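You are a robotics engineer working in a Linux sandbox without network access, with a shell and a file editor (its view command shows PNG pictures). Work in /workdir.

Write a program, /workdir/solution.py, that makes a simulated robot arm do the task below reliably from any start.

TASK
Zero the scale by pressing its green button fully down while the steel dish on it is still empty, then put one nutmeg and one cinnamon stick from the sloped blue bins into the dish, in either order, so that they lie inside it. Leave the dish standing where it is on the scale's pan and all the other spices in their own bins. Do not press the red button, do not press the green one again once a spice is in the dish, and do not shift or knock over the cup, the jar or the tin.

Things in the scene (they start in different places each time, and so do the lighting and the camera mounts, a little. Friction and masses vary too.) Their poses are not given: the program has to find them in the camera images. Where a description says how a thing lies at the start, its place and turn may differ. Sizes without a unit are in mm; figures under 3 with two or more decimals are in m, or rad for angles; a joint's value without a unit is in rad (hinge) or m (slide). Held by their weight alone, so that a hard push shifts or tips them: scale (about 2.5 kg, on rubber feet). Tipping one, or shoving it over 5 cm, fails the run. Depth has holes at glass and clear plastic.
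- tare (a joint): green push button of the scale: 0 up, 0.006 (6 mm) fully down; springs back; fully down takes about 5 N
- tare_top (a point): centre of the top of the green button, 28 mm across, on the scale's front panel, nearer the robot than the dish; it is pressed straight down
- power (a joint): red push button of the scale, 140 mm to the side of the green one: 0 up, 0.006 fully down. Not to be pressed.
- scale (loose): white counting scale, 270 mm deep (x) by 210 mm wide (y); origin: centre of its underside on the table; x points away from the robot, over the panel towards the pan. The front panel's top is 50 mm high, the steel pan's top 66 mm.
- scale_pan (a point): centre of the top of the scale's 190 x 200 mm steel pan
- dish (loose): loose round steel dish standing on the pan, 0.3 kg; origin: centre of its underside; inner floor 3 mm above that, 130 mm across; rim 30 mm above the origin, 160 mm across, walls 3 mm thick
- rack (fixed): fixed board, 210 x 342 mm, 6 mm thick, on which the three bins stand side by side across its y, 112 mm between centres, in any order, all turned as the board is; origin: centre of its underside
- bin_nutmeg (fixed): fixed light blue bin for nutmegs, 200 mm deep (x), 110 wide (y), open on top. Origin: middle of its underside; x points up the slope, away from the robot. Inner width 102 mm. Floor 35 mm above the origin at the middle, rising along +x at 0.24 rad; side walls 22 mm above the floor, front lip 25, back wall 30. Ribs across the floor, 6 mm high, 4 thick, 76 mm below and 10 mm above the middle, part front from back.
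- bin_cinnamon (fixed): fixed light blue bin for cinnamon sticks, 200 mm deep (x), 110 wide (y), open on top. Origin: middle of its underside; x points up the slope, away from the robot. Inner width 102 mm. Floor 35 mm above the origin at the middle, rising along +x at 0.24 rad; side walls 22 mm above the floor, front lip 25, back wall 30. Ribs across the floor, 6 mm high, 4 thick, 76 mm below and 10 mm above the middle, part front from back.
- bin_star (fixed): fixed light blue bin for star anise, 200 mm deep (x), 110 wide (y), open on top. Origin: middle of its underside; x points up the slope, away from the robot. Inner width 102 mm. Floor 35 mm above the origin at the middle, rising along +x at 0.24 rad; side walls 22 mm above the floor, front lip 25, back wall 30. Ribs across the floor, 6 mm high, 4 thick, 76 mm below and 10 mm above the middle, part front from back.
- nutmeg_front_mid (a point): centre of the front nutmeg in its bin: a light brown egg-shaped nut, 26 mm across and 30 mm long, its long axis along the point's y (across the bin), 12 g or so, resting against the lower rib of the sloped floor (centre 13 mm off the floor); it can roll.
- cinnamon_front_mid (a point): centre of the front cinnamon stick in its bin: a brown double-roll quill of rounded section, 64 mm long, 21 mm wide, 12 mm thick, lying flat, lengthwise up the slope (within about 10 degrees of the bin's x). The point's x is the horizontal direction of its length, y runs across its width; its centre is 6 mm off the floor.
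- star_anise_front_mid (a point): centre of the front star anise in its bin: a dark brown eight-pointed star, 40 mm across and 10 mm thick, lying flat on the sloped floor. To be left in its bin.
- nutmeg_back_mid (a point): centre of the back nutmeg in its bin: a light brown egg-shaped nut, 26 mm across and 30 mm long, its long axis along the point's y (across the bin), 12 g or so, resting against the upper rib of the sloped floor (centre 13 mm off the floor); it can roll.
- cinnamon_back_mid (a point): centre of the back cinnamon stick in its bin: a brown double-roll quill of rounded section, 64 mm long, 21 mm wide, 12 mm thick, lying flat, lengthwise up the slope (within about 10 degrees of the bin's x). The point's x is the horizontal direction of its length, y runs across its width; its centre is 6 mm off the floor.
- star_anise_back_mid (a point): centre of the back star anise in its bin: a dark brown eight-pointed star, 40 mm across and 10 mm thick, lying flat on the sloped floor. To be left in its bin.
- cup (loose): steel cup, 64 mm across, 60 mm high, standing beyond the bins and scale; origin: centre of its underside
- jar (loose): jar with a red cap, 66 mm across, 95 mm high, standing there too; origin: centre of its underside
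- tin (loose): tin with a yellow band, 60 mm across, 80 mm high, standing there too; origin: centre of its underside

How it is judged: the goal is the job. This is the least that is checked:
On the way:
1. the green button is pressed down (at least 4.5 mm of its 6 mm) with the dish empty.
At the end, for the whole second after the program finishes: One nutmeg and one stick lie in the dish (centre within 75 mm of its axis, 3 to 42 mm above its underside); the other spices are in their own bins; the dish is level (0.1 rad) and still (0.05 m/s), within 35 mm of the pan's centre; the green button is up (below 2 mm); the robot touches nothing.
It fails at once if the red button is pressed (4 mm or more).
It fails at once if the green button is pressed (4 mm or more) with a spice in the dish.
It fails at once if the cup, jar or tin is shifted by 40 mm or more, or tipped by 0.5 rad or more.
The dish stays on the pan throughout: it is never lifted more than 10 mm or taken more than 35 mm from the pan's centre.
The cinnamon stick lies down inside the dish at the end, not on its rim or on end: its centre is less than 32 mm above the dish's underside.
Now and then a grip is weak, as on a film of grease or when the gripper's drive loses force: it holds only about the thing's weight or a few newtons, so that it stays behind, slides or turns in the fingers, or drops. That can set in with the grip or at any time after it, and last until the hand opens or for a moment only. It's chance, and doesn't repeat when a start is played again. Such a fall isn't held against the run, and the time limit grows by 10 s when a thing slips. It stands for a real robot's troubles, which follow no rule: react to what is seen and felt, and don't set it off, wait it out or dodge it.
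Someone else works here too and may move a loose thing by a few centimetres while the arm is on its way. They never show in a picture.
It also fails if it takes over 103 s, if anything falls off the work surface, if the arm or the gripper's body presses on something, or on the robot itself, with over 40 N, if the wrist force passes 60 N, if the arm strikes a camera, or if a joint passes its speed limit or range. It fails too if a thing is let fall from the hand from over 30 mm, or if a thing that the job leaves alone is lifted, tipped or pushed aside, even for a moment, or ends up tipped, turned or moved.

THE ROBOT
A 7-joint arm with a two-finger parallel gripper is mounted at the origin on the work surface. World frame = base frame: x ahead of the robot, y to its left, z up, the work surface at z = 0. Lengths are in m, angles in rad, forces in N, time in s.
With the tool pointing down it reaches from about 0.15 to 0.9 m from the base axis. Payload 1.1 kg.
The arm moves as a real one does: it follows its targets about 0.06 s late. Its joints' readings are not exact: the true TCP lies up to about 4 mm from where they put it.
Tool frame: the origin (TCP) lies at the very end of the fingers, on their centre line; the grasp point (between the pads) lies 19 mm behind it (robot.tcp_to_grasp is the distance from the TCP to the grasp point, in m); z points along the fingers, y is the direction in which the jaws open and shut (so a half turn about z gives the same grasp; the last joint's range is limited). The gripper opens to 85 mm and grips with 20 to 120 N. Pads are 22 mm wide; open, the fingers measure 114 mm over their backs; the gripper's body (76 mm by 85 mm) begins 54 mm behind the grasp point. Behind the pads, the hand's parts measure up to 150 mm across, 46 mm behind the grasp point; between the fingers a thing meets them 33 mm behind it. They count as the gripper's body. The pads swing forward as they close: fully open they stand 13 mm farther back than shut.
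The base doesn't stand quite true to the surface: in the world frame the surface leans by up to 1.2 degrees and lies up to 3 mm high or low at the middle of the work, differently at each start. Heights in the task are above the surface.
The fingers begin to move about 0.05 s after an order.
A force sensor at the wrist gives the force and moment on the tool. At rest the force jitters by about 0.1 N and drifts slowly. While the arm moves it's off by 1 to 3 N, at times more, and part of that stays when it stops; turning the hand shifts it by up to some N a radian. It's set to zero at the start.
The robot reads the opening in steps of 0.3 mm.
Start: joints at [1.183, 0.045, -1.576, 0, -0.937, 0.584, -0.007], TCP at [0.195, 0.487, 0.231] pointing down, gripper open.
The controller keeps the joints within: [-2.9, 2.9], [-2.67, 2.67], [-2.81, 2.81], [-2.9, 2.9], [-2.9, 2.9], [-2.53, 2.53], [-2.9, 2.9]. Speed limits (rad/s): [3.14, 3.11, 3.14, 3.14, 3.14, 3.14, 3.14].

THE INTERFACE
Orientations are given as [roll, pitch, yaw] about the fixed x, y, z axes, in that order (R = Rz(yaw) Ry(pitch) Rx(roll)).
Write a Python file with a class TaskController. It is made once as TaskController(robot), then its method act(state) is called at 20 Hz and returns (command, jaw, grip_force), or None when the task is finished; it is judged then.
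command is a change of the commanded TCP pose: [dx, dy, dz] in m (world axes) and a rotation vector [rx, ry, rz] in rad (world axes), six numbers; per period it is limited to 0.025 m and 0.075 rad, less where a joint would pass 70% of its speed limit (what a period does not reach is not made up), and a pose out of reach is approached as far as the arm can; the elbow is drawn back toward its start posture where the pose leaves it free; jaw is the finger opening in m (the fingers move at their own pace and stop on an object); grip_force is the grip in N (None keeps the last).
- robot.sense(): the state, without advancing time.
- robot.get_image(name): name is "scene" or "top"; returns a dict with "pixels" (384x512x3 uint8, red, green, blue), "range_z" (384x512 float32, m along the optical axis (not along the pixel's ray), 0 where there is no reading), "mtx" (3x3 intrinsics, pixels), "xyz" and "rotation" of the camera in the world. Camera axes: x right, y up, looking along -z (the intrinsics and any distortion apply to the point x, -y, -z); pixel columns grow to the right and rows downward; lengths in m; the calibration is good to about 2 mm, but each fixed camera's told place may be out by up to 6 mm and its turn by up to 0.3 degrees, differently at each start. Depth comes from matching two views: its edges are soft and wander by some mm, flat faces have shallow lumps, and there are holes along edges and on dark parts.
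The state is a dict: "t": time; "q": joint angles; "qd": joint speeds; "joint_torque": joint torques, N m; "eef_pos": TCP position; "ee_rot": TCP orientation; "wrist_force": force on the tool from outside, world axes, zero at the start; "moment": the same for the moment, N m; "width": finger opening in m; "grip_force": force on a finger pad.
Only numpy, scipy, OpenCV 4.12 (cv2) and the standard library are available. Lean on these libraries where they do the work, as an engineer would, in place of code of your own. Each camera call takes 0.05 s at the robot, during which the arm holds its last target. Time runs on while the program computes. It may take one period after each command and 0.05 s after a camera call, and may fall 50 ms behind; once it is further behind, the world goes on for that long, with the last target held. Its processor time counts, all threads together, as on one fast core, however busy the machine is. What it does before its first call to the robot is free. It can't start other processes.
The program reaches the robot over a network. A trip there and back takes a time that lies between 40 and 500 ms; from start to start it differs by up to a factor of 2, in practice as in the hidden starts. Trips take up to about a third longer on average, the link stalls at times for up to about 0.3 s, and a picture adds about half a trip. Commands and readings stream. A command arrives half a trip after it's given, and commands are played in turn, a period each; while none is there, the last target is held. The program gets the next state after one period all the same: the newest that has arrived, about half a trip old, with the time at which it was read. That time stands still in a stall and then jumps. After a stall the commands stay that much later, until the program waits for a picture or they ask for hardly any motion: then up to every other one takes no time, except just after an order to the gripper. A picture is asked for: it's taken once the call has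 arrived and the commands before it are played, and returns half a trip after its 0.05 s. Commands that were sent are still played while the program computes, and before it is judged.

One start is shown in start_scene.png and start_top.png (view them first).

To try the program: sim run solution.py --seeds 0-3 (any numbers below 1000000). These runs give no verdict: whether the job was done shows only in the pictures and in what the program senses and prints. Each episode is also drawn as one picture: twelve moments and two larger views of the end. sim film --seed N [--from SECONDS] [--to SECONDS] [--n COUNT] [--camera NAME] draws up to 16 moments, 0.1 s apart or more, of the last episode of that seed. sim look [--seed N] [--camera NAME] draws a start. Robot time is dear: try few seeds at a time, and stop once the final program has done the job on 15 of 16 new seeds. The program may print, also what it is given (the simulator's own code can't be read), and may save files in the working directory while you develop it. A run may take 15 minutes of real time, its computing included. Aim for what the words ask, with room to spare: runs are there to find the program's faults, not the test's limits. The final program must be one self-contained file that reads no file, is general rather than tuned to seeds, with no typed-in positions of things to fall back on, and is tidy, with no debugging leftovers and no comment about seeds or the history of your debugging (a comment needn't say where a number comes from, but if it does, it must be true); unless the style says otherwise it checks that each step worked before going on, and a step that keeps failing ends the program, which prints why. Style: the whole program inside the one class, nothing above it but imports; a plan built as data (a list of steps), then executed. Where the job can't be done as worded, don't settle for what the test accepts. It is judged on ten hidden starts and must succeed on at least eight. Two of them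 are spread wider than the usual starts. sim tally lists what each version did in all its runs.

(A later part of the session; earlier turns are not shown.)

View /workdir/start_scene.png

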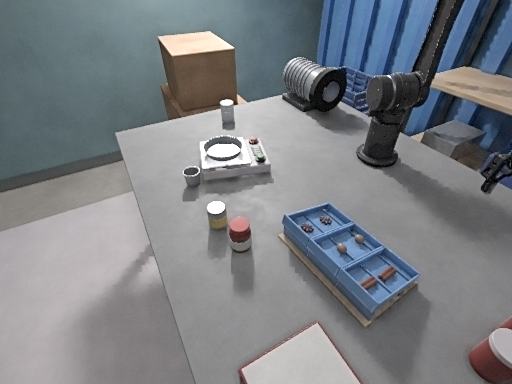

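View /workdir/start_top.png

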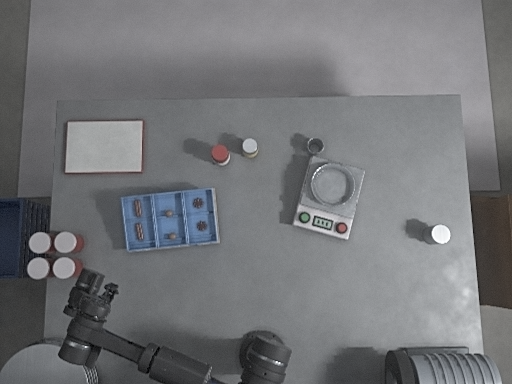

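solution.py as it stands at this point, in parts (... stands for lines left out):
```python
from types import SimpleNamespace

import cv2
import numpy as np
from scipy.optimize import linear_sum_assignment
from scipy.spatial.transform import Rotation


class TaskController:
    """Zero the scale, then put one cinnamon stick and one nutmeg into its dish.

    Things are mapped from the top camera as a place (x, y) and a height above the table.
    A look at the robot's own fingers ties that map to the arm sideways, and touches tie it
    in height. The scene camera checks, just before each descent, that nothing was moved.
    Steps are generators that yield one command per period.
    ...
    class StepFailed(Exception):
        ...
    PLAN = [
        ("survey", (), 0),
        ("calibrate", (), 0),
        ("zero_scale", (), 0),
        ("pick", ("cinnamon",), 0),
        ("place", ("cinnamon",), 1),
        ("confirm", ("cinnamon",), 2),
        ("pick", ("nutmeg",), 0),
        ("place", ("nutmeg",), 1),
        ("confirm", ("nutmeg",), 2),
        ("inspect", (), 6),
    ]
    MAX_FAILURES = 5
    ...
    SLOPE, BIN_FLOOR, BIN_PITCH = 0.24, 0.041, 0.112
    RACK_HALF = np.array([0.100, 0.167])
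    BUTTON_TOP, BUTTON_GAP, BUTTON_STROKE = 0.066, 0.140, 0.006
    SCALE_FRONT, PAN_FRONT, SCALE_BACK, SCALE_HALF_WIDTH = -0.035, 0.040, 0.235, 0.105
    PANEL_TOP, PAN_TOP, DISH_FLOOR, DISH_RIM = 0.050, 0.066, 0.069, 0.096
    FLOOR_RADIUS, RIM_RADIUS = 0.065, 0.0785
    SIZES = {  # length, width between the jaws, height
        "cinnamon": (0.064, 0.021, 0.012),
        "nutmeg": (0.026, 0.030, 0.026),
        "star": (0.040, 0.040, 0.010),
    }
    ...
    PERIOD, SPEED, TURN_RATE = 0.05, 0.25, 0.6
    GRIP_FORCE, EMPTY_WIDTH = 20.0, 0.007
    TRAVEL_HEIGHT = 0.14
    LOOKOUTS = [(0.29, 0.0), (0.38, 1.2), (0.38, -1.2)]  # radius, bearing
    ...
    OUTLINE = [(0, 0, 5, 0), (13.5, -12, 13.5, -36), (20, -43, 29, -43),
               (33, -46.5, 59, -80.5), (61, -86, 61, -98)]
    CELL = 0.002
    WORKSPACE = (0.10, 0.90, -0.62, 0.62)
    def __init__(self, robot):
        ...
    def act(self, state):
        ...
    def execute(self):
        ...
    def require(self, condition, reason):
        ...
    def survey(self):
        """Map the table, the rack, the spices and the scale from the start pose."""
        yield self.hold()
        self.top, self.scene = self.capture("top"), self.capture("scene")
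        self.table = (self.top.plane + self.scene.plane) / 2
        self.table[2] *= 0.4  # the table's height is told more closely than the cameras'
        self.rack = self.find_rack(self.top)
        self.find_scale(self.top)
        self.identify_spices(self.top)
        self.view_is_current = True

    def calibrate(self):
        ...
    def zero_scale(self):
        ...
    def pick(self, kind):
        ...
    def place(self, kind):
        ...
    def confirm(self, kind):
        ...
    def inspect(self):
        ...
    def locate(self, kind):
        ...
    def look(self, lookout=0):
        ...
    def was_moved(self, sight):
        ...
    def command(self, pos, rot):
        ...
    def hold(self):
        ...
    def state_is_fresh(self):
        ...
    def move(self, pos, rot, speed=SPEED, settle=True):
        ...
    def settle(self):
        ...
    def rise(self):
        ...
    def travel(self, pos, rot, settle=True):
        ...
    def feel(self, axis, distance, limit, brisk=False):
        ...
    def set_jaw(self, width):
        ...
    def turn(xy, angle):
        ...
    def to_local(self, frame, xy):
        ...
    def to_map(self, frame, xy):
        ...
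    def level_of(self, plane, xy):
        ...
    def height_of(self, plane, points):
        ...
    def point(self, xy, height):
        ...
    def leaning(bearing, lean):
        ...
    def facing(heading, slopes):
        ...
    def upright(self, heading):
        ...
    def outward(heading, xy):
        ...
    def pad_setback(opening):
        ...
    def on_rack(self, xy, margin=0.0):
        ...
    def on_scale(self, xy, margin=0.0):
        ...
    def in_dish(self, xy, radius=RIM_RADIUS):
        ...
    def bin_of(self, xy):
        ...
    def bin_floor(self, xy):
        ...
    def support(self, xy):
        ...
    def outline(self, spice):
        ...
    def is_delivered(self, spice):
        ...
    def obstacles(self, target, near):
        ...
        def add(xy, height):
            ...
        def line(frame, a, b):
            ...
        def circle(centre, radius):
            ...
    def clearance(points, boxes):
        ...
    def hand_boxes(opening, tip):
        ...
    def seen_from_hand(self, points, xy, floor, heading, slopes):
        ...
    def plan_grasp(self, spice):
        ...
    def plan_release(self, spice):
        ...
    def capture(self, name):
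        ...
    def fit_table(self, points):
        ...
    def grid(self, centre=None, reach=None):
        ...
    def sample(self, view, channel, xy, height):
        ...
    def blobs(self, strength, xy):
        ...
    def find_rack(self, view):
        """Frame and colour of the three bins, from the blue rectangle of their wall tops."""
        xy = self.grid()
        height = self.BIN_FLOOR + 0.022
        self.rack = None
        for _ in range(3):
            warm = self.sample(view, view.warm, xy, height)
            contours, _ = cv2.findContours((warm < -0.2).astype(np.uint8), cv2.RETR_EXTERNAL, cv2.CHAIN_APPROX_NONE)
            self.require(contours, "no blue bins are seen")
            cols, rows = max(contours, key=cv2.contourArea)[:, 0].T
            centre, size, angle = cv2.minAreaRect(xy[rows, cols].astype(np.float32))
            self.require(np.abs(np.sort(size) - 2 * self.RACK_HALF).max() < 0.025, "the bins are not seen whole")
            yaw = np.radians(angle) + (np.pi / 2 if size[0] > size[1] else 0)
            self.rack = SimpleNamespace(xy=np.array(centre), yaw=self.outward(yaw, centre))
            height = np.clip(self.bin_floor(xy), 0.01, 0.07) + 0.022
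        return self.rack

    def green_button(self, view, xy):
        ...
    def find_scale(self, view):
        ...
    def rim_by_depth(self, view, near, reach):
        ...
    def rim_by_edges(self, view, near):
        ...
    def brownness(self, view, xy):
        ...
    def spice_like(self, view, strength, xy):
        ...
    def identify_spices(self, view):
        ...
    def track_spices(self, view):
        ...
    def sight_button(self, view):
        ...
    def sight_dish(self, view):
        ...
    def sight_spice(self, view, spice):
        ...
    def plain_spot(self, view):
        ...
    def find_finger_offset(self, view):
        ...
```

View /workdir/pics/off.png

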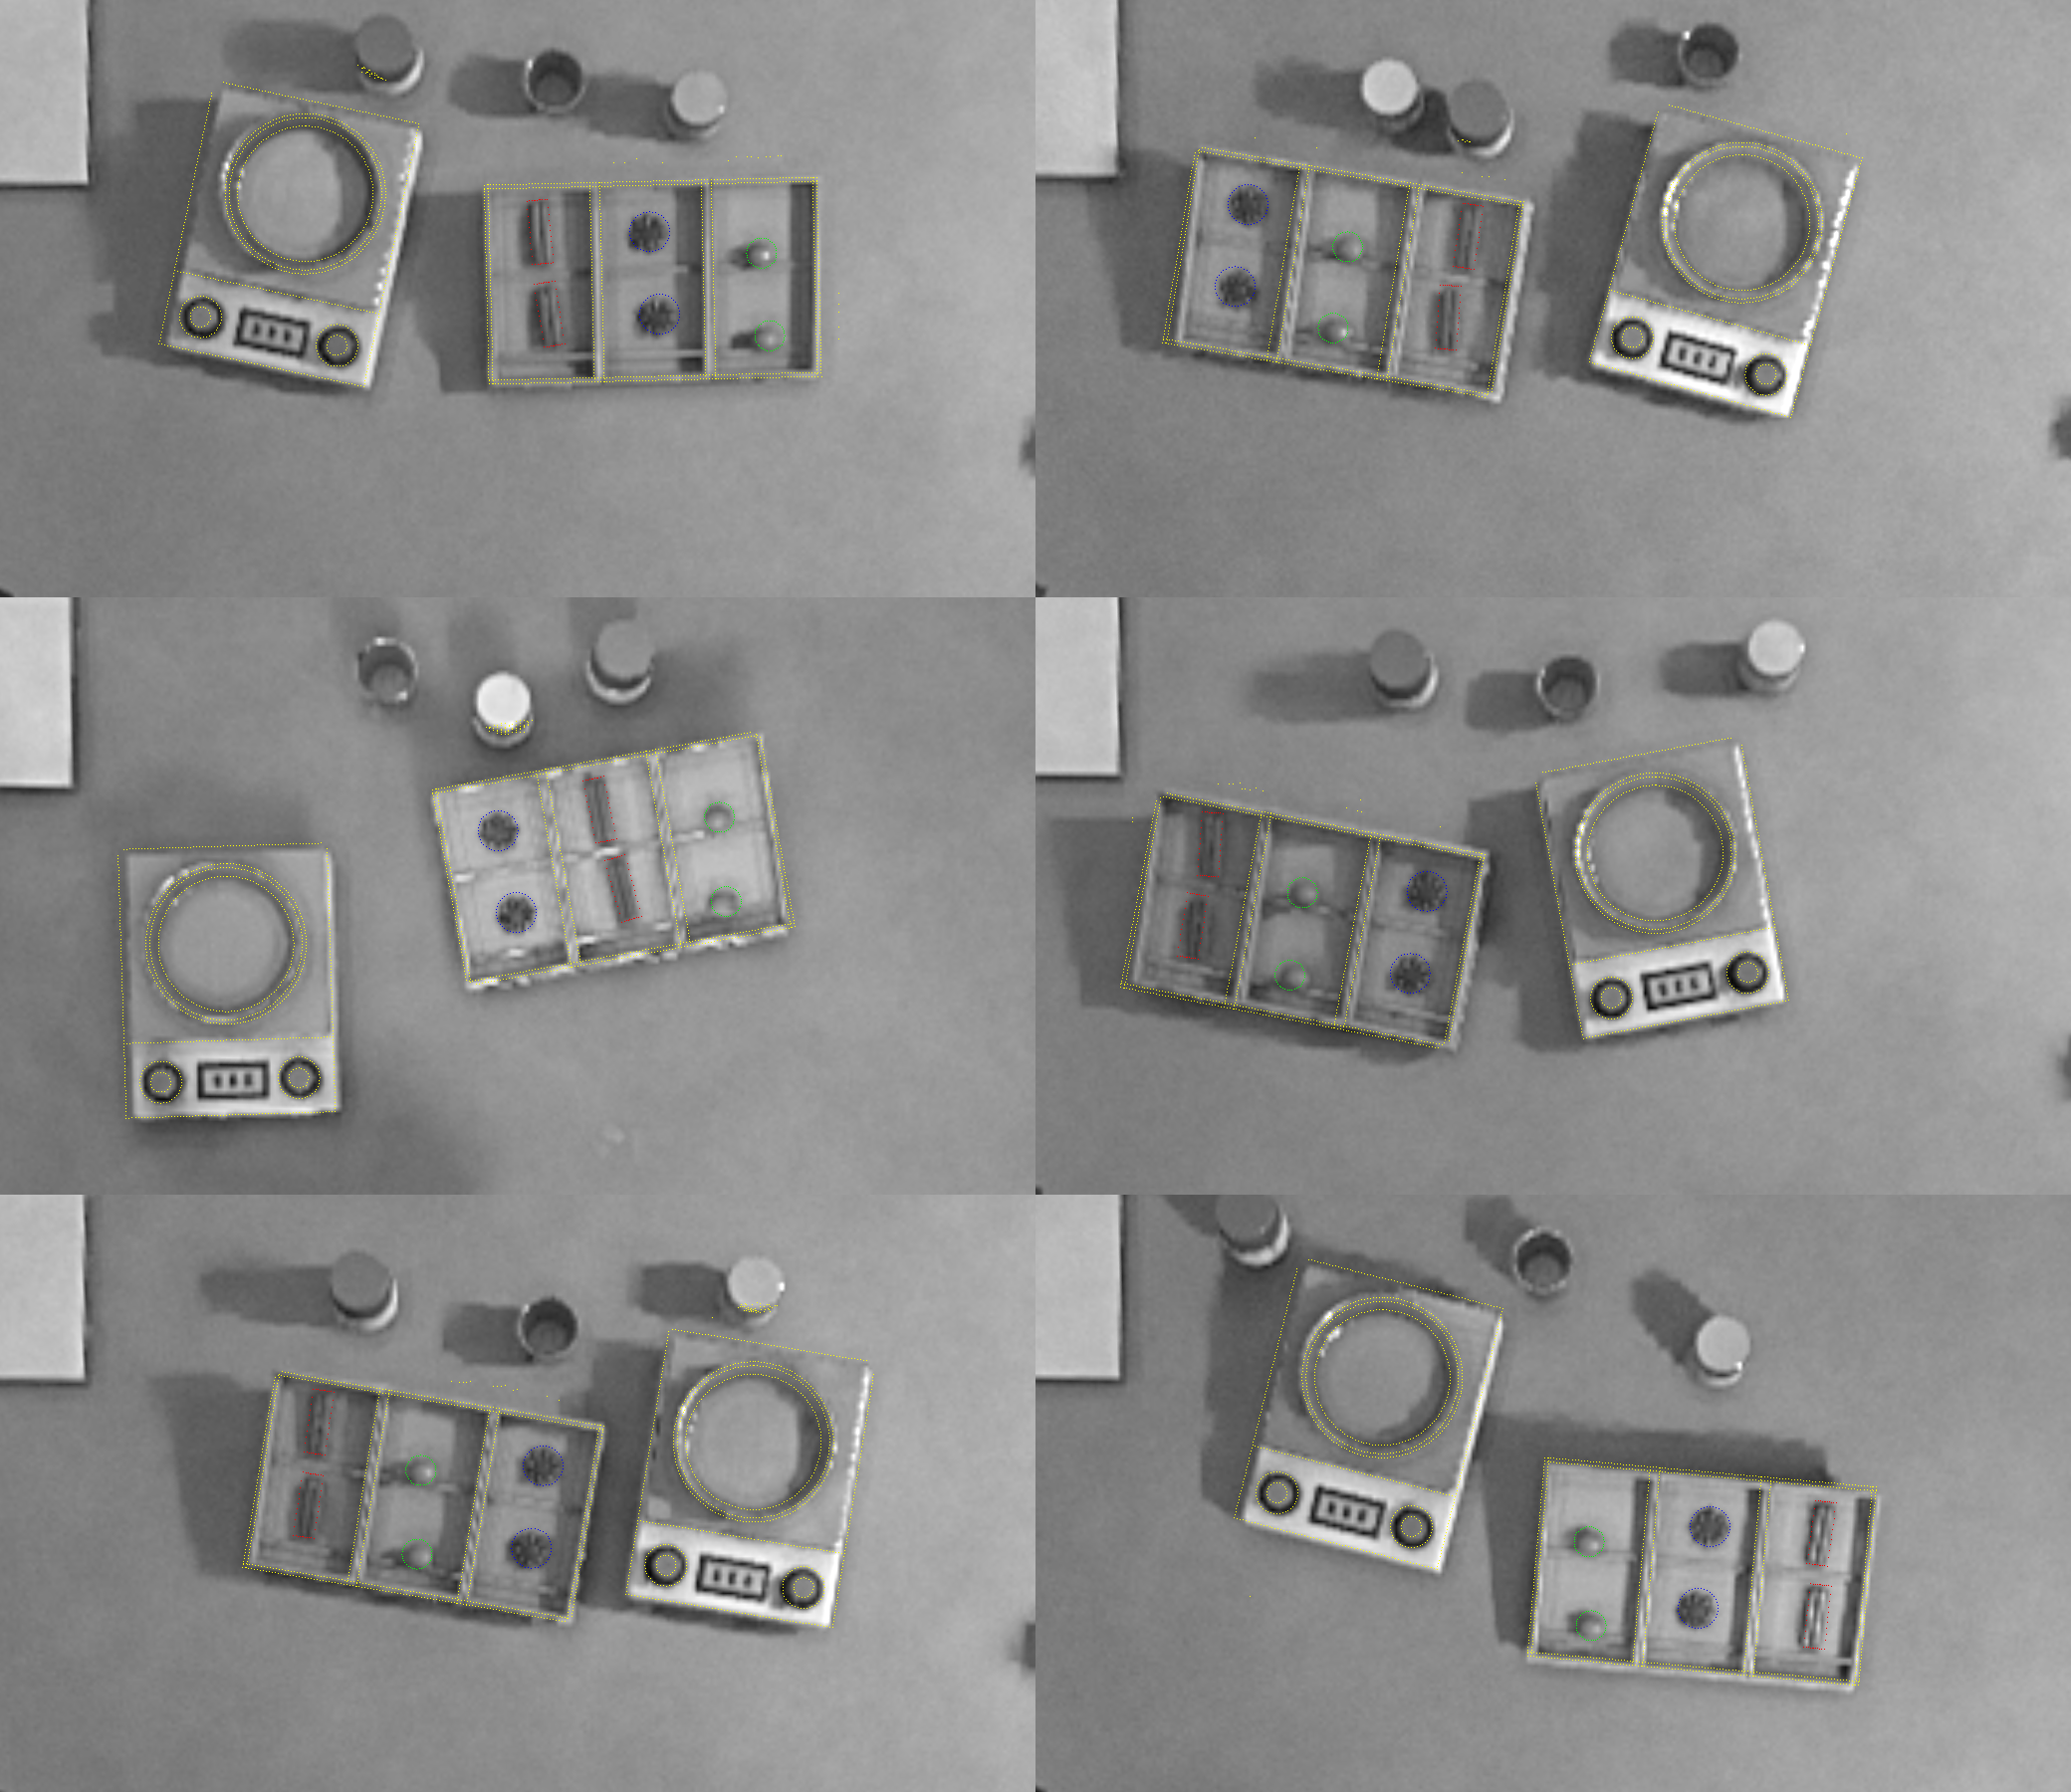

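```bash
cd /workdir; python3 - <<'E'
s=open('solution.py').read()
s=s.replace('''        self.rack = self.find_rack(self.top)
''','''        self.find_rack(self.top)
''')
s=s.replace('''"""Frame and colour of the three bins, from the blue rectangle of their wall tops."""''','''"""Frame of the three bins: roughly from their blue rectangle, finely from their light wall tops."""''')
s=s.replace('''        self.rack = None
        for _ in range(3):
''','''        for _ in range(2):
''')
s=s.replace('''        return self.rack
''','''
        x, y = self.RACK_HALF - 0.002
        lines = [((-x, side), (x, side), (0, 1)) for side in (-y, -self.BIN_PITCH / 2, self.BIN_PITCH / 2, y)]
        lines += [((along, -y), (along, y), (1, 0)) for along in (-x, x)]
        walls = np.vstack([np.linspace(a, b, 30) for a, b, _ in lines])
        across = np.repeat([normal for _, _, normal in lines], 30, axis=0)
        height = self.bin_floor(self.to_map(self.rack, walls)) + 0.024
        centres = self.rack.xy + np.mgrid[-7:8, -7:8].reshape(2, -1).T / 1000
        fits = []
        for yaw in self.rack.yaw + np.linspace(-0.03, 0.03, 7):
            left, top, right = (self.sample(view, view.bright, centres[:, None] + self.turn(walls + d * across, yaw), height)
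                                for d in (-0.007, 0, 0.007))
            score = np.clip(top - np.maximum(left, right), -0.3, 0.3).mean(1)
            fits.append((score.max(), SimpleNamespace(xy=centres[score.argmax()], yaw=yaw)))
        self.rack = max(fits, key=lambda fit: fit[0])[1]
''')
open('solution.py','w').write(s)
E
python3 off.py | grep -E "rack|nutmeg" | cut -c1-60
cat > mkdbg.py <<'E'
import sys
s=open('solution.py').read().replace('class TaskController:','class Base:')
s+='''

import pickle,time
class TaskController(Base):
    def __init__(s,robot):
        class R:
            def sense(_): return robot.sense()
            def get_image(_,n):
                im=robot.get_image(n); s.ims.append((s.state,n,im)); return im
        s.ims=[];s.log=[];s.tr=[];s.t0=time.time_ns()
        super().__init__(R())
    def P(s,*a): print('%5.1f'%s.state['t'],*a)
    def act(s,st):
        try: r=super().act(st)
        except Exception:
            s.dump();raise
        s.log.append((st,s.pos.copy(),s.jaw,s.held is not None))
        if r is None or (st['t']>101 and len(s.log)%20==0): s.dump()
        return r
    def dump(s):
        H=[(l[0]['width'],l[0]['grip_force']) for l in s.log if l[3]]
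        if H: print('held w',np.round(np.min(H,0),4),np.round(np.max(H,0),4))
        print('file',s.t0)
        pickle.dump((s.ims,s.log,s.tr),open('/workdir/data/r_%d.pkl'%s.t0,'wb'))
    def find_finger_offset(s,v):
        o=super().find_finger_offset(v);s.P('offset',o,'table',(s.table*1e3).round(1));return o
    def feel(s,axis,d,limit,brisk=False):
        t=s.state['t'];r=yield from super().feel(axis,d,limit,brisk);s.tr.append(r)
        h=s.height_of(s.table,r.pos)-s.support(r.pos[:2]-s.offset)
        if r.hit or not brisk:
            s.P('feel %.1fs'%(s.state['t']-t),'HIT' if r.hit else '-','above support %.1f'%(h*1e3),'F %.1f'%r.force[-1],
              'stroke %.1f'%(1e3*(r.depth[-1]-r.depth[np.flatnonzero(r.force<.8)[-1]])) if limit>8 else '')
        return r
    def was_moved(s,sight):
        L=[]
        def g(v): L.append(sight(v));return L[-1]
        r=super().was_moved(g)
        d=None if L[-1] is None else np.linalg.norm(L[0]-L[-1])*1e3
        if d is None or d>2.1: s.P('moved?',r,d,len(L))
        return r
    def set_jaw(s,w):
        yield from super().set_jaw(w)
        if w==0: s.P('jaw %.1f F %.1f'%(s.state['width']*1e3,s.state['grip_force']))
    def settle(s):
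        p=s.pos;r=yield from super().settle()
        if not r: s.P('RESYNC',((s.pos-p)*1e3).round(1),s.state['q'].round(2))
        return r
    def look(s,k=0):
        old=[x.xy for x in s.spices];g=s.green;d=s.dish
        yield from super().look(k)
        s.P('look',k,'green moved %.0f dish %.0f'%(np.linalg.norm(g-s.green)*1e3,np.linalg.norm(d-s.dish)*1e3),[(x.kind,bool(x.xy_known),'d%.0f'%(np.linalg.norm(o-x.xy)*1e3),'r%.0f'%(np.linalg.norm(x.xy-s.dish)*1e3)) for o,x in zip(old,s.spices) if np.linalg.norm(o-x.xy)>.002 or x.disturbed])
'''
if len(sys.argv)>1: s+=open(sys.argv[1]).read()
open('dbg.py','w').write(s)
E
python3 mkdbg.py; sim run dbg.py --seeds 0-1
```

```text
0.47s rack [ 0.5716 -0.1372] 0.031 gap 0.1401 dish [ 0.1426 
    nutmeg [-61.8  -1.7] L28 W23 br0.92 gr-0.022 pk0.31 yaw-
    nutmeg [21.5  3.9] L27 W23 br0.98 gr-0.020 pk0.31 yaw-1.
0.40s rack [ 0.5714 -0.1381] 0.032 gap 0.1401 dish [ 0.1422 
0.42s rack [0.5789 0.2044] -0.168 gap 0.1396 dish [ 0.1406 -
    nutmeg [23.1  6.5] L28 W25 br0.93 gr-0.035 pk0.34 yaw1.7
    nutmeg [-60.    7.3] L27 W24 br0.93 gr-0.035 pk0.30 yaw1
0.42s rack [0.5782 0.2046] -0.168 gap 0.1397 dish [ 0.1406 -
0.43s rack [ 0.5853 -0.0967] 0.178 gap 0.1389 dish [ 0.1369 
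    nutmeg [-59.6   8.8] L28 W25 br1.07 gr-0.016 pk0.32 yaw-
    nutmeg [24.7  0.4] L27 W24 br1.08 gr-0.015 pk0.31 yaw-1.
0.43s rack [ 0.5855 -0.0967] 0.18 gap 0.1388 dish [ 0.1369 -
0.43s rack [0.5297 0.2463] -0.2 gap 0.1396 dish [ 1.348e-01 
    nutmeg [-61.2   6.8] L29 W25 br0.86 gr-0.045 pk0.34 yaw1
    nutmeg [22.6 11. ] L28 W24 br0.84 gr-0.043 pk0.33 yaw1.7
0.42s rack [0.5306 0.2465] -0.207 gap 0.1398 dish [ 1.348e-0
0.42s rack [0.5512 0.0923] -0.177 gap 0.1399 dish [0.1364 0.
    nutmeg [-62.4  -1.6] L30 W26 br0.92 gr-0.033 pk0.35 yaw1
    nutmeg [21.2  9.4] L29 W25 br0.96 gr-0.036 pk0.33 yaw1.7
0.42s rack [0.5512 0.0921] -0.176 gap 0.14 dish [0.1364 0.00
0.41s rack [ 0.466  -0.1528] -0.099 gap 0.1392 dish [ 0.138 
    nutmeg [-59.6  -2.2] L26 W24 br1.01 gr-0.019 pk0.32 yaw1
    nutmeg [23.8  8.2] L26 W22 br1.02 gr-0.019 pk0.30 yaw1.5
0.41s rack [ 0.4658 -0.1529] -0.095 gap 0.1392 dish [ 0.1381
seed 0: stopped at 103.01 s: out of time (103.01 s, 0.28 s of it while the program computed)
  peaks (forces smoothed over 0.04 s; joint_speed as a share of its limit): {'wrist_N': 37.88, 'joint_speed': 0.73}
  printed:
      4.8 offset [-0.001 -0.006] table [-3.1 13.8  3.5]
     13.5 feel 3.2s HIT above support 17.8 F 9.8 stroke 6.3
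     15.3 look 0 green moved 0 dish 2 []
     29.1 feel 7.0s - above support -7.6 F 0.0 
     29.7 jaw 20.0 F 40.5
     37.1 feel 2.0s - above support 0.9 F 0.4 
     39.5 look 0 green moved 0 dish 0 [('cinnamon', True, 'd8', 'r18')]
     48.8 feel 2.5s - above support 6.8 F 0.1 
     49.4 jaw 26.6 F 19.3
     56.4 feel 1.2s HIT above support 8.1 F 3.7 
     60.2 look 0 green moved 0 dish 0 [('cinnamon', False, 'd0', 'r18'), ('nutmeg', False, 'd0', 'r22')]
     62.9 look 1 green moved 0 dish 0 [('cinnamon', False, 'd0', 'r18'), ('nutmeg', False, 'd0', 'r22')]
     67.6 look 2 green moved 0 dish 0 [('cinnamon', False, 'd0', 'r18'), ('nutmeg', False, 'd0', 'r22')]
    67.6 s: confirm nutmeg failed: it is nowhere to be seen
     70.4 look 0 green moved 0 dish 0 [('cinnamon', False, 'd0', 'r18'), ('nutmeg', False, 'd0', 'r22')]
     73.0 look 1 green moved 0 dish 0 [('cinnamon', False, 'd0', 'r18'), ('nutmeg', False, 'd0', 'r22')]
     77.7 look 2 green moved 0 dish 0 [('cinnamon', False, 'd0', 'r18'), ('nutmeg', False, 'd0', 'r23')]
    77.7 s: pick nutmeg failed: it is nowhere to be seen
     80.5 look 0 green moved 0 dish 0 [('cinnamon', False, 'd0', 'r18'), ('nutmeg', False, 'd0', 'r22')]
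     83.3 look 1 green moved 0 dish 0 [('cinnamon', False, 'd0', 'r18'), ('nutmeg', False, 'd0', 'r22')]
     88.0 look 2 green moved 0 dish 0 [('cinnamon', False, 'd0', 'r18'), ('nutmeg', False, 'd0', 'r22')]
    88.0 s: pick nutmeg failed: it is nowhere to be seen
     90.7 look 0 green moved 0 dish 0 [('cinnamon', False, 'd0', 'r18'), ('nutmeg', False, 'd0', 'r22')]
     93.3 look 1 green moved 0 dish 0 [('cinnamon', False, 'd0', 'r18'), ('nutmeg', False, 'd0', 'r22')]
     98.2 look 2 green moved 0 dish 0 [('cinnamon', False, 'd0', 'r18'), ('nutmeg', False, 'd0', 'r22')]
    98.2 s: pick nutmeg failed: it is nowhere to be seen
    100.9 look 0 green moved 0 dish 0 [('cinnamon', False, 'd0', 'r18'), ('nutmeg', False, 'd0', 'r22')]
    held w [ 0.02   19.3381] [2.66000e-02 4.04576e+01]
    file 1799214993544019363
    held w [ 0.02   19.3381] [2.66000e-02 4.04576e+01]
    file 1799214993544019363
seed 1: ran (57.8 s, 0.3 s of it while the program computed)
  peaks (forces smoothed over 0.04 s; joint_speed as a share of its limit): {'wrist_N': 10.75, 'joint_speed': 0.45}
  printed:
      4.4 offset [ 0.009 -0.014] table [-17.2   2.6   1.5]
     12.2 feel 3.8s HIT above support 17.3 F 10.0 stroke 6.4
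     14.7 look 0 green moved 0 dish 4 []
     24.0 feel 4.1s HIT above support -7.6 F 3.1 
     24.7 jaw 20.0 F 19.9
     33.8 feel 4.0s - above support 0.6 F 0.4 
     36.5 look 0 green moved 0 dish 4 [('cinnamon', True, 'd6', 'r19')]
     43.2 feel 1.3s - above support 6.6 F 0.4 
     43.7 jaw 27.3 F 19.6
     53.4 feel 3.8s HIT above support 6.1 F 2.5 
     56.0 look 0 green moved 0 dish 4 [('cinnamon', True, 'd0', 'r18'), ('nutmeg', True, 'd5', 'r17')]
    56.0 s: done.
    held w [ 0.02   19.5894] [ 0.0273 20.0218]
    file 1799214993709941074
seed 0 drawn, picture: /workdir/pics/film_10_0.png
seed 1 drawn, picture: /workdir/pics/film_10_1.png
2 run
```

View /workdir/pics/film_10_0.png

```bash
cd /workdir; cat > lg.py <<'E'
import pickle,sys,numpy as np,glob
ims,log,tr=pickle.load(open(glob.glob('data/r_*%s.pkl'%sys.argv[1])[0],'rb'))
a,b=map(float,sys.argv[2:4]);k=int(sys.argv[4]) if len(sys.argv)>4 else 1
for st,p,j,h in log[::k]:
    if a<=st['t']<=b: print('%.2f'%st['t'],(st['eef_pos']*1e3).round(1),((p-st['eef_pos'])*1e3).round(1),st['wrist_force'].round(1),'%.1f %.1f'%(st['width']*1e3,st['grip_force']))
E
python3 lg.py 9363 9 14.2 2; echo; python3 lg.py 9363 19 31 4
cat > sh.py <<'E'
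import pickle,sys,numpy as np,glob,cv2
from scipy.spatial.transform import Rotation as Ro
ims,log,tr=pickle.load(open(glob.glob('data/r_*%s.pkl'%sys.argv[1])[0],'rb'))
a,b=map(float,sys.argv[2:4]);T=[]
for st,n,im in ims:
    if a<=st['t']<=b:
        c=im['pixels'][...,::-1][np.s_[115:295,120:400] if n=='top' else np.s_[125:305,150:430]]
        c=cv2.resize(c,None,fx=3,fy=3,interpolation=cv2.INTER_CUBIC);cv2.putText(c,'%.1f'%st['t'],(5,25),0,.8,(0,255,255),2);T.append(c)
T=T[:6]
if len(T)%2:T.append(0*T[0])
cv2.imwrite('pics/sh.png',np.vstack([np.hstack(T[i:i+2]) for i in range(0,len(T),2)]))
E
python3 sh.py 9363 38 61
```

View /workdir/pics/sh.png

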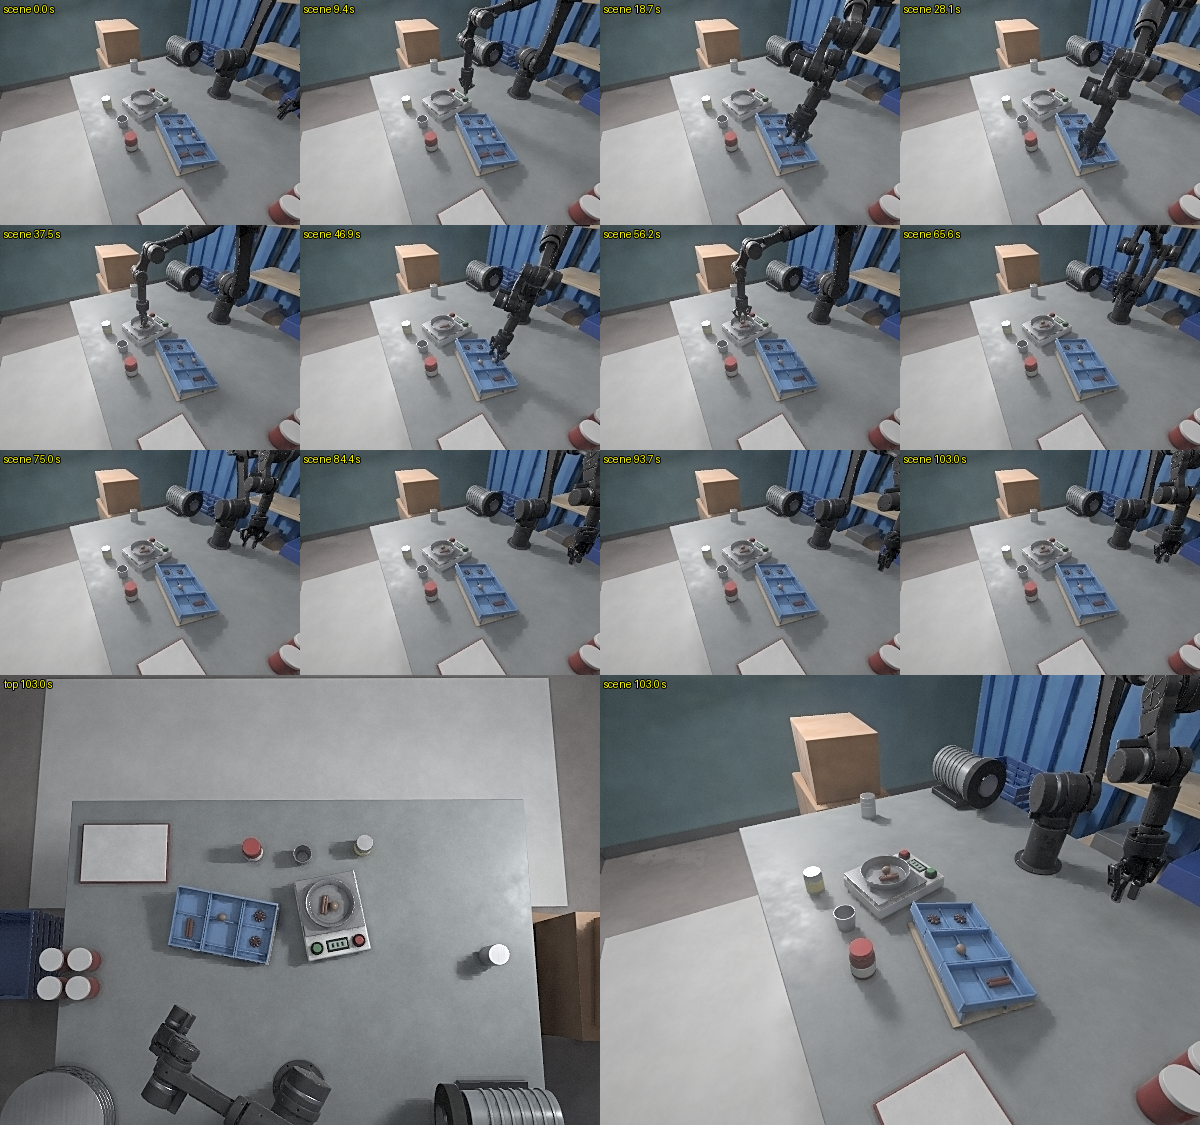

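```text
9.00 [446.6 -64.4 103. ] [0.7 0.2 0.7] [ 4.2 -3.6  0.2] 0.0 0.0
9.40 [447.2 -64.2 103.2] [ 0.1 -0.  -1.3] [ 4.2 -3.5  0.3] 0.0 0.0
9.45 [447.1 -64.1 103.3] [ 0.2 -0.  -6.1] [ 4.2 -3.4  0.1] 0.0 0.0
9.60 [447.3 -64.  103.7] [ -0.   -0.  -12.4] [ 4.5 -3.6  0.4] 0.0 0.0
9.70 [448.1 -64.1 103.7] [ -0.8   0.1 -18.5] [ 4.2 -3.5 -0. ] 0.0 0.0
9.80 [449.8 -64.3 102.5] [ -2.5   0.4 -21.9] [ 4.3 -3.3  1. ] 0.0 0.0
9.90 [449.5 -64.3  95.9] [ -2.3   0.4 -17.2] [ 3.6 -2.9 -0.1] 0.0 0.0
9.99 [448.2 -64.   88.6] [-0.9  0.1 -9.8] [ 3.5 -2.2 -0.7] 0.0 0.0
10.10 [447.3 -63.8  81.9] [-0.  -0.1 -3.2] [ 4.7 -3.4 -0.2] 0.0 0.0
10.21 [447.  -63.7  79.2] [ 0.3 -0.2 -0.4] [ 4.  -3.3 -0.3] 0.0 0.0
10.29 [447.2 -63.8  79.2] [ 0.1 -0.1 -0.7] [ 4.3 -3.7  0.1] 0.0 0.0
10.40 [447.3 -63.8  79.2] [-0.1 -0.1 -1.3] [ 4.2 -3.4  0.1] 0.0 0.0
10.51 [447.5 -63.8  79.2] [-0.3 -0.1 -1.7] [ 4.3 -3.5  0.2] 0.0 0.0
10.58 [447.8 -63.9  79.2] [-0.5 -0.  -1.7] [ 4.3 -3.5  0.3] 0.0 0.0
10.69 [447.6 -63.8  78.8] [-0.4 -0.  -1.6] [ 4.5 -3.5  0.5] 0.0 0.0
10.78 [447.5 -63.8  78.5] [-0.3 -0.  -1.6] [ 4.1 -3.6  0.2] 0.0 0.0
10.90 [447.6 -63.8  78.4] [-0.4 -0.  -1.6] [ 4.4 -3.4  0.3] 0.0 0.0
10.99 [447.6 -63.9  78.1] [-0.3 -0.  -1.6] [ 4.2 -3.3  0. ] 0.0 0.0
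11.11 [447.4 -63.8  77.6] [-0.2 -0.  -1.6] [ 4.1 -3.5  0. ] 0.0 0.0
11.21 [447.5 -63.8  77.5] [-0.2 -0.1 -1.6] [ 4.1 -3.2 -0.1] 0.0 0.0
11.30 [447.5 -63.6  77.1] [-0.2 -0.2 -1.6] [ 4.1 -3.6  0.2] 0.0 0.0
11.39 [447.4 -63.6  76.7] [-0.2 -0.3 -1.6] [ 4.  -3.6  1.6] 0.0 0.7
11.51 [447.4 -63.6  76.6] [-0.2 -0.3 -1.6] [ 3.8 -3.5  1.3] -0.0 0.7
11.61 [447.4 -63.5  76.2] [-0.2 -0.3 -1.6] [ 3.6 -4.4  1.7] 0.0 0.8
11.71 [447.4 -63.5  75.8] [-0.2 -0.3 -1.6] [ 4.  -4.2  2.1] 0.0 0.9
11.79 [447.4 -63.5  75.7] [-0.2 -0.3 -1.6] [ 4.  -4.2  1.8] 0.0 1.0
11.89 [447.4 -63.5  75.4] [-0.2 -0.3 -1.6] [ 4.2 -4.4  2. ] 0.0 1.1
12.01 [447.4 -63.5  74.9] [-0.2 -0.3 -1.6] [ 4.  -4.2  2.2] 0.0 1.2
12.10 [447.4 -63.5  74.7] [-0.2 -0.3 -1.6] [ 3.9 -4.1  2.4] 0.0 1.2
12.21 [447.4 -63.5  74.4] [-0.2 -0.3 -1.6] [ 3.7 -4.1  3. ] 0.0 1.3
12.30 [447.4 -63.5  74. ] [-0.2 -0.3 -1.6] [ 3.7 -3.6  2.8] 0.0 1.5
12.40 [447.4 -63.5  73.8] [-0.2 -0.3 -1.6] [ 3.6 -3.6  3.2] 0.0 1.5
12.49 [447.4 -63.5  73.5] [-0.2 -0.3 -1.6] [ 3.6 -3.3  3.5] 0.0 1.6
12.61 [447.4 -63.5  73. ] [-0.2 -0.3 -1.6] [ 3.7 -4.   3.7] 0.0 1.7
12.71 [447.4 -63.5  72.8] [-0.2 -0.3 -1.6] [ 3.7 -4.1  3.8] 0.0 1.8
12.78 [447.4 -63.5  72.6] [-0.2 -0.3 -1.6] [ 3.5 -4.   4. ] 0.0 1.8
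12.90 [447.4 -63.5  72.1] [-0.2 -0.3 -1.6] [ 3.7 -3.8  4.1] 0.0 2.0
13.00 [447.4 -63.5  71.9] [-0.2 -0.3 -1.6] [ 3.7 -4.   4.2] 0.0 2.0
13.10 [447.4 -63.5  71.7] [-0.2 -0.3 -1.6] [ 3.7 -4.2  4.2] 0.0 2.1
13.19 [447.4 -63.5  71.2] [-0.2 -0.3 -1.6] [ 3.5 -4.6  4.7] 0.0 2.3
13.31 [447.4 -63.5  70.9] [-0.2 -0.3 -1.6] [ 3.5 -4.7  4.7] 0.0 2.3
13.39 [447.4 -63.5  70.8] [-0.2 -0.3 -1.6] [ 3.6 -4.7  5. ] 0.0 2.4
13.49 [447.4 -63.5  70.5] [-0.2 -0.3 -0.1] [ 2.1 -4.4 10. ] 0.0 4.9
13.59 [447.5 -63.5  70.5] [-0.2 -0.4  4.3] [ 1.9 -4.4 10.7] 0.0 5.3
13.70 [447.5 -63.5  70.5] [-0.2 -0.5 14.1] [ 1.6 -4.3 10.9] 0.0 5.4
13.80 [447.5 -63.5  70.5] [-0.2 -0.6 23.8] [ 1.4 -4.4 10.9] 0.0 5.4
13.90 [447.3 -63.4  72.2] [-0.  -0.7 26.6] [ 5.7 -5.6  3.2] 0.0 1.9
13.99 [445.3 -62.9  80.4] [ 2.  -1.3 23.7] [ 3.  -3.3  1.1] 0.0 0.0
14.11 [446.3 -62.9  93.7] [ 1.1 -1.5 23.3] [ 4.4 -3.2  1.3] 0.0 0.0
14.19 [447.9 -63.2  99. ] [-0.5 -1.5 33.4] [ 4.4 -3.5  0.3] 0.0 0.0

19.08 [591.5 342.1 123.4] [  1.8  -1.7 -12.8] [ 3.7 -5.  -0.4] 43.1 0.0
19.27 [592.6 340.  109.2] [0.7 0.4 1.4] [ 4.2 -4.8  1.7] 43.1 0.0
19.48 [593.  340.2 109.2] [0.4 0.2 1.3] [ 4.5 -4.7  1. ] 43.1 0.0
19.68 [593.1 340.4 109.3] [ 0.7 -0.  -0.6] [ 4.6 -4.6  1.4] 43.1 0.0
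20.18 [593.3 340.4 110.5] [ 2.1 -0.3 -8.5] [ 4.7 -5.   1.6] 43.1 0.0
20.38 [595.2 341.1 108.3] [ 0.8 -1.  -8.8] [ 4.9 -5.   1.6] 43.1 0.0
20.57 [596.1 341.  104.3] [ 0.8 -1.1 -8.8] [ 4.6 -4.9  1.5] 43.1 0.0
20.77 [598.1 341.   98.3] [ 0.3 -1.3 -8.9] [ 4.2 -5.2  1.3] 43.1 0.0
20.98 [598.5 340.6  93.4] [ 0.9 -1.  -8.8] [ 5.2 -5.3  1.2] 43.1 0.0
21.16 [599.  339.9  87.7] [ 1.8 -0.5 -8.6] [ 4.8 -4.9  1.5] 43.1 0.0
21.37 [600.7 339.8  81.4] [ 0.9 -0.6 -5.9] [ 4.5 -4.7  1.5] 43.1 0.0
21.57 [601.8 339.7  76.8] [-0.2 -0.4 -1.2] [ 4.6 -4.2  1.2] 43.1 0.0
21.77 [601.7 339.4  75.7] [-0.1 -0.2 -0.2] [ 4.6 -4.7  1.3] 43.1 0.0
21.97 [601.8 339.5  75.8] [-0.2 -0.3 -0.2] [ 4.7 -4.7  1.5] 43.1 0.0
22.15 [601.9 339.6  75.8] [-0.1 -0.4 -0.8] [ 4.5 -4.6  1.3] 43.1 0.0
22.37 [602.  339.6  75.8] [-0.2 -0.4 -0.8] [ 4.7 -4.5  1.6] 43.1 0.0
22.57 [602.1 339.8  75.8] [-0.2 -0.6 -1.5] [ 4.6 -4.5  1.5] 43.1 0.0
22.77 [601.9 339.6  75.7] [ 0.  -0.4 -1.5] [ 4.6 -4.9  1.3] 43.1 0.0
22.98 [601.9 339.6  74.9] [ 0.2 -0.4 -1.3] [ 4.5 -4.8  1.3] 43.1 0.0
23.17 [601.8 339.5  74.4] [ 0.4 -0.4 -1.3] [ 4.5 -4.7  1.4] 43.1 0.0
23.38 [601.9 339.3  73.6] [ 0.5 -0.1 -1.3] [ 4.6 -4.8  1.5] 43.1 0.0
23.57 [602.1 339.1  72.9] [ 0.5  0.  -1.3] [ 4.8 -4.7  1.5] 43.1 0.0
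23.78 [602.2 339.   72.2] [ 0.6  0.1 -1.3] [ 4.9 -4.7  1.7] 43.1 0.0
23.98 [602.2 338.9  71.5] [ 0.7  0.1 -1.3] [ 4.6 -4.9  1.5] 43.1 0.0
24.06 [602.2 338.9  71.3] [ 0.7  0.2 -1.3] [ 4.5 -4.7  1.2] 43.1 0.0
24.37 [602.7 339.2  70.6] [ 0.2 -0.2 -0.6] [ 4.6 -4.7  1.5] 43.1 0.0
24.57 [603.  339.3  70.7] [ 0.1 -0.2 -1.4] [ 4.7 -4.8  1.4] 43.1 0.0
24.77 [603.  339.3  70.1] [ 0.2 -0.3 -1.4] [ 4.2 -4.7  1.5] 43.1 0.0
24.98 [603.3 339.2  69.6] [ 0.1 -0.2 -1.4] [ 4.6 -4.9  1.4] 43.1 0.0
25.17 [603.5 339.3  69. ] [ 0.  -0.3 -1.4] [ 4.6 -4.8  1.3] 43.1 0.0
25.38 [603.7 339.4  68.5] [-0.  -0.4 -1.4] [ 4.5 -4.8  1.5] 43.1 0.0
25.57 [603.8 339.4  68.1] [-0.  -0.4 -1.4] [ 4.6 -4.8  1.5] 43.1 0.0
25.78 [603.9 339.4  67.5] [-0.1 -0.5 -1.4] [ 4.7 -4.6  1.6] 43.1 0.0
25.98 [604.2 339.3  67.1] [-0.2 -0.4 -1.4] [ 4.5 -4.7  1.8] 43.1 0.0
26.17 [604.3 339.3  66.7] [-0.2 -0.4 -1.4] [ 4.5 -4.8  1.6] 43.1 0.0
26.38 [604.4 339.3  66.2] [-0.2 -0.4 -1.5] [ 4.7 -5.   1.6] 43.1 0.0
26.57 [604.5 339.4  65.9] [-0.3 -0.5 -1.5] [ 4.5 -5.   1.5] 43.1 0.0
26.77 [604.6 339.4  65.5] [-0.3 -0.5 -1.5] [ 4.6 -5.   1.3] 43.1 0.0
26.92 [604.7 339.4  65.2] [-0.3 -0.6 -1.5] [ 4.5 -4.8  1.3] 43.1 0.0
27.16 [604.8 339.4  64.9] [-0.4 -0.6 -1.2] [ 4.5 -4.9  1.3] 43.1 0.0
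27.38 [604.7 339.4  64.8] [-0.2 -0.5 -1.4] [ 4.5 -4.8  1.3] 43.1 0.0
27.56 [604.9 339.5  64.4] [-0.3 -0.7 -1.5] [ 4.6 -4.9  1.3] 43.1 0.0
27.78 [605.  339.2  64.2] [-0.4 -0.4 -1.5] [ 4.5 -4.6  1.5] 43.1 0.0
27.97 [605.3 339.3  63.9] [-0.5 -0.5 -1.5] [ 4.4 -4.9  1.3] 43.1 0.0
28.18 [605.3 339.3  63.6] [-0.5 -0.6 -1.5] [ 4.6 -4.8  1.5] 43.1 0.0
28.38 [605.3 339.4  63.3] [-0.5 -0.6 -1.4] [ 4.7 -4.8  1.6] 43.1 0.0
28.42 [605.3 339.3  63.2] [-0.4 -0.6 -1.2] [ 4.2 -4.7  1.8] 43.1 0.0
28.78 [605.  339.2  62.6] [-0.1 -0.4 -0.7] [ 4.7 -4.8  1.5] 43.1 0.0
28.98 [605.1 339.   62.6] [-0.3 -0.2 -0.7] [ 4.7 -4.6  1.4] 43.1 0.0
29.18 [605.1 339.   62.6] [-0.3 -0.2 -0.7] [ 4.7 -4.8  1.5] 43.1 0.0
29.38 [605.1 339.   62.6] [-0.3 -0.2 -0.7] [ 4.6 -4.8  1.3] 40.7 0.0
29.57 [605.9 338.9  63.9] [-1.1 -0.2 -2. ] [-6.8 -7.7 35.5] 20.0 40.3
29.77 [605.9 338.9  63.9] [-4.1  0.3 10.7] [-7.2 -7.1 35.7] 20.0 40.5
29.98 [605.8 338.8  64.5] [-13.4   1.7  49.7] [ 4.7 -4.  -0.2] 20.0 19.8
30.15 [597.4 335.3  84.7] [-13.3   6.5  64.9] [ 3.2 -5.6  0.7] 20.0 19.8
30.38 [589.6 342.2 138.6] [-6.8 -4.1 16.9] [ 5.  -4.   3.3] 20.0 19.8
30.58 [582.6 340.9 149.2] [  1.  -30.8   6. ] [ 4.7 -6.1  0.8] 20.0 19.8
30.77 [583.5 341.1 158.8] [  1.7 -80.4  -4.2] [ 4.2 -2.9  1.4] 20.0 19.8
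30.98 [583.4 309.8 156.5] [   3.8 -112.7   -2.9] [ 4.  -4.2  2.1] 20.0 19.8
```

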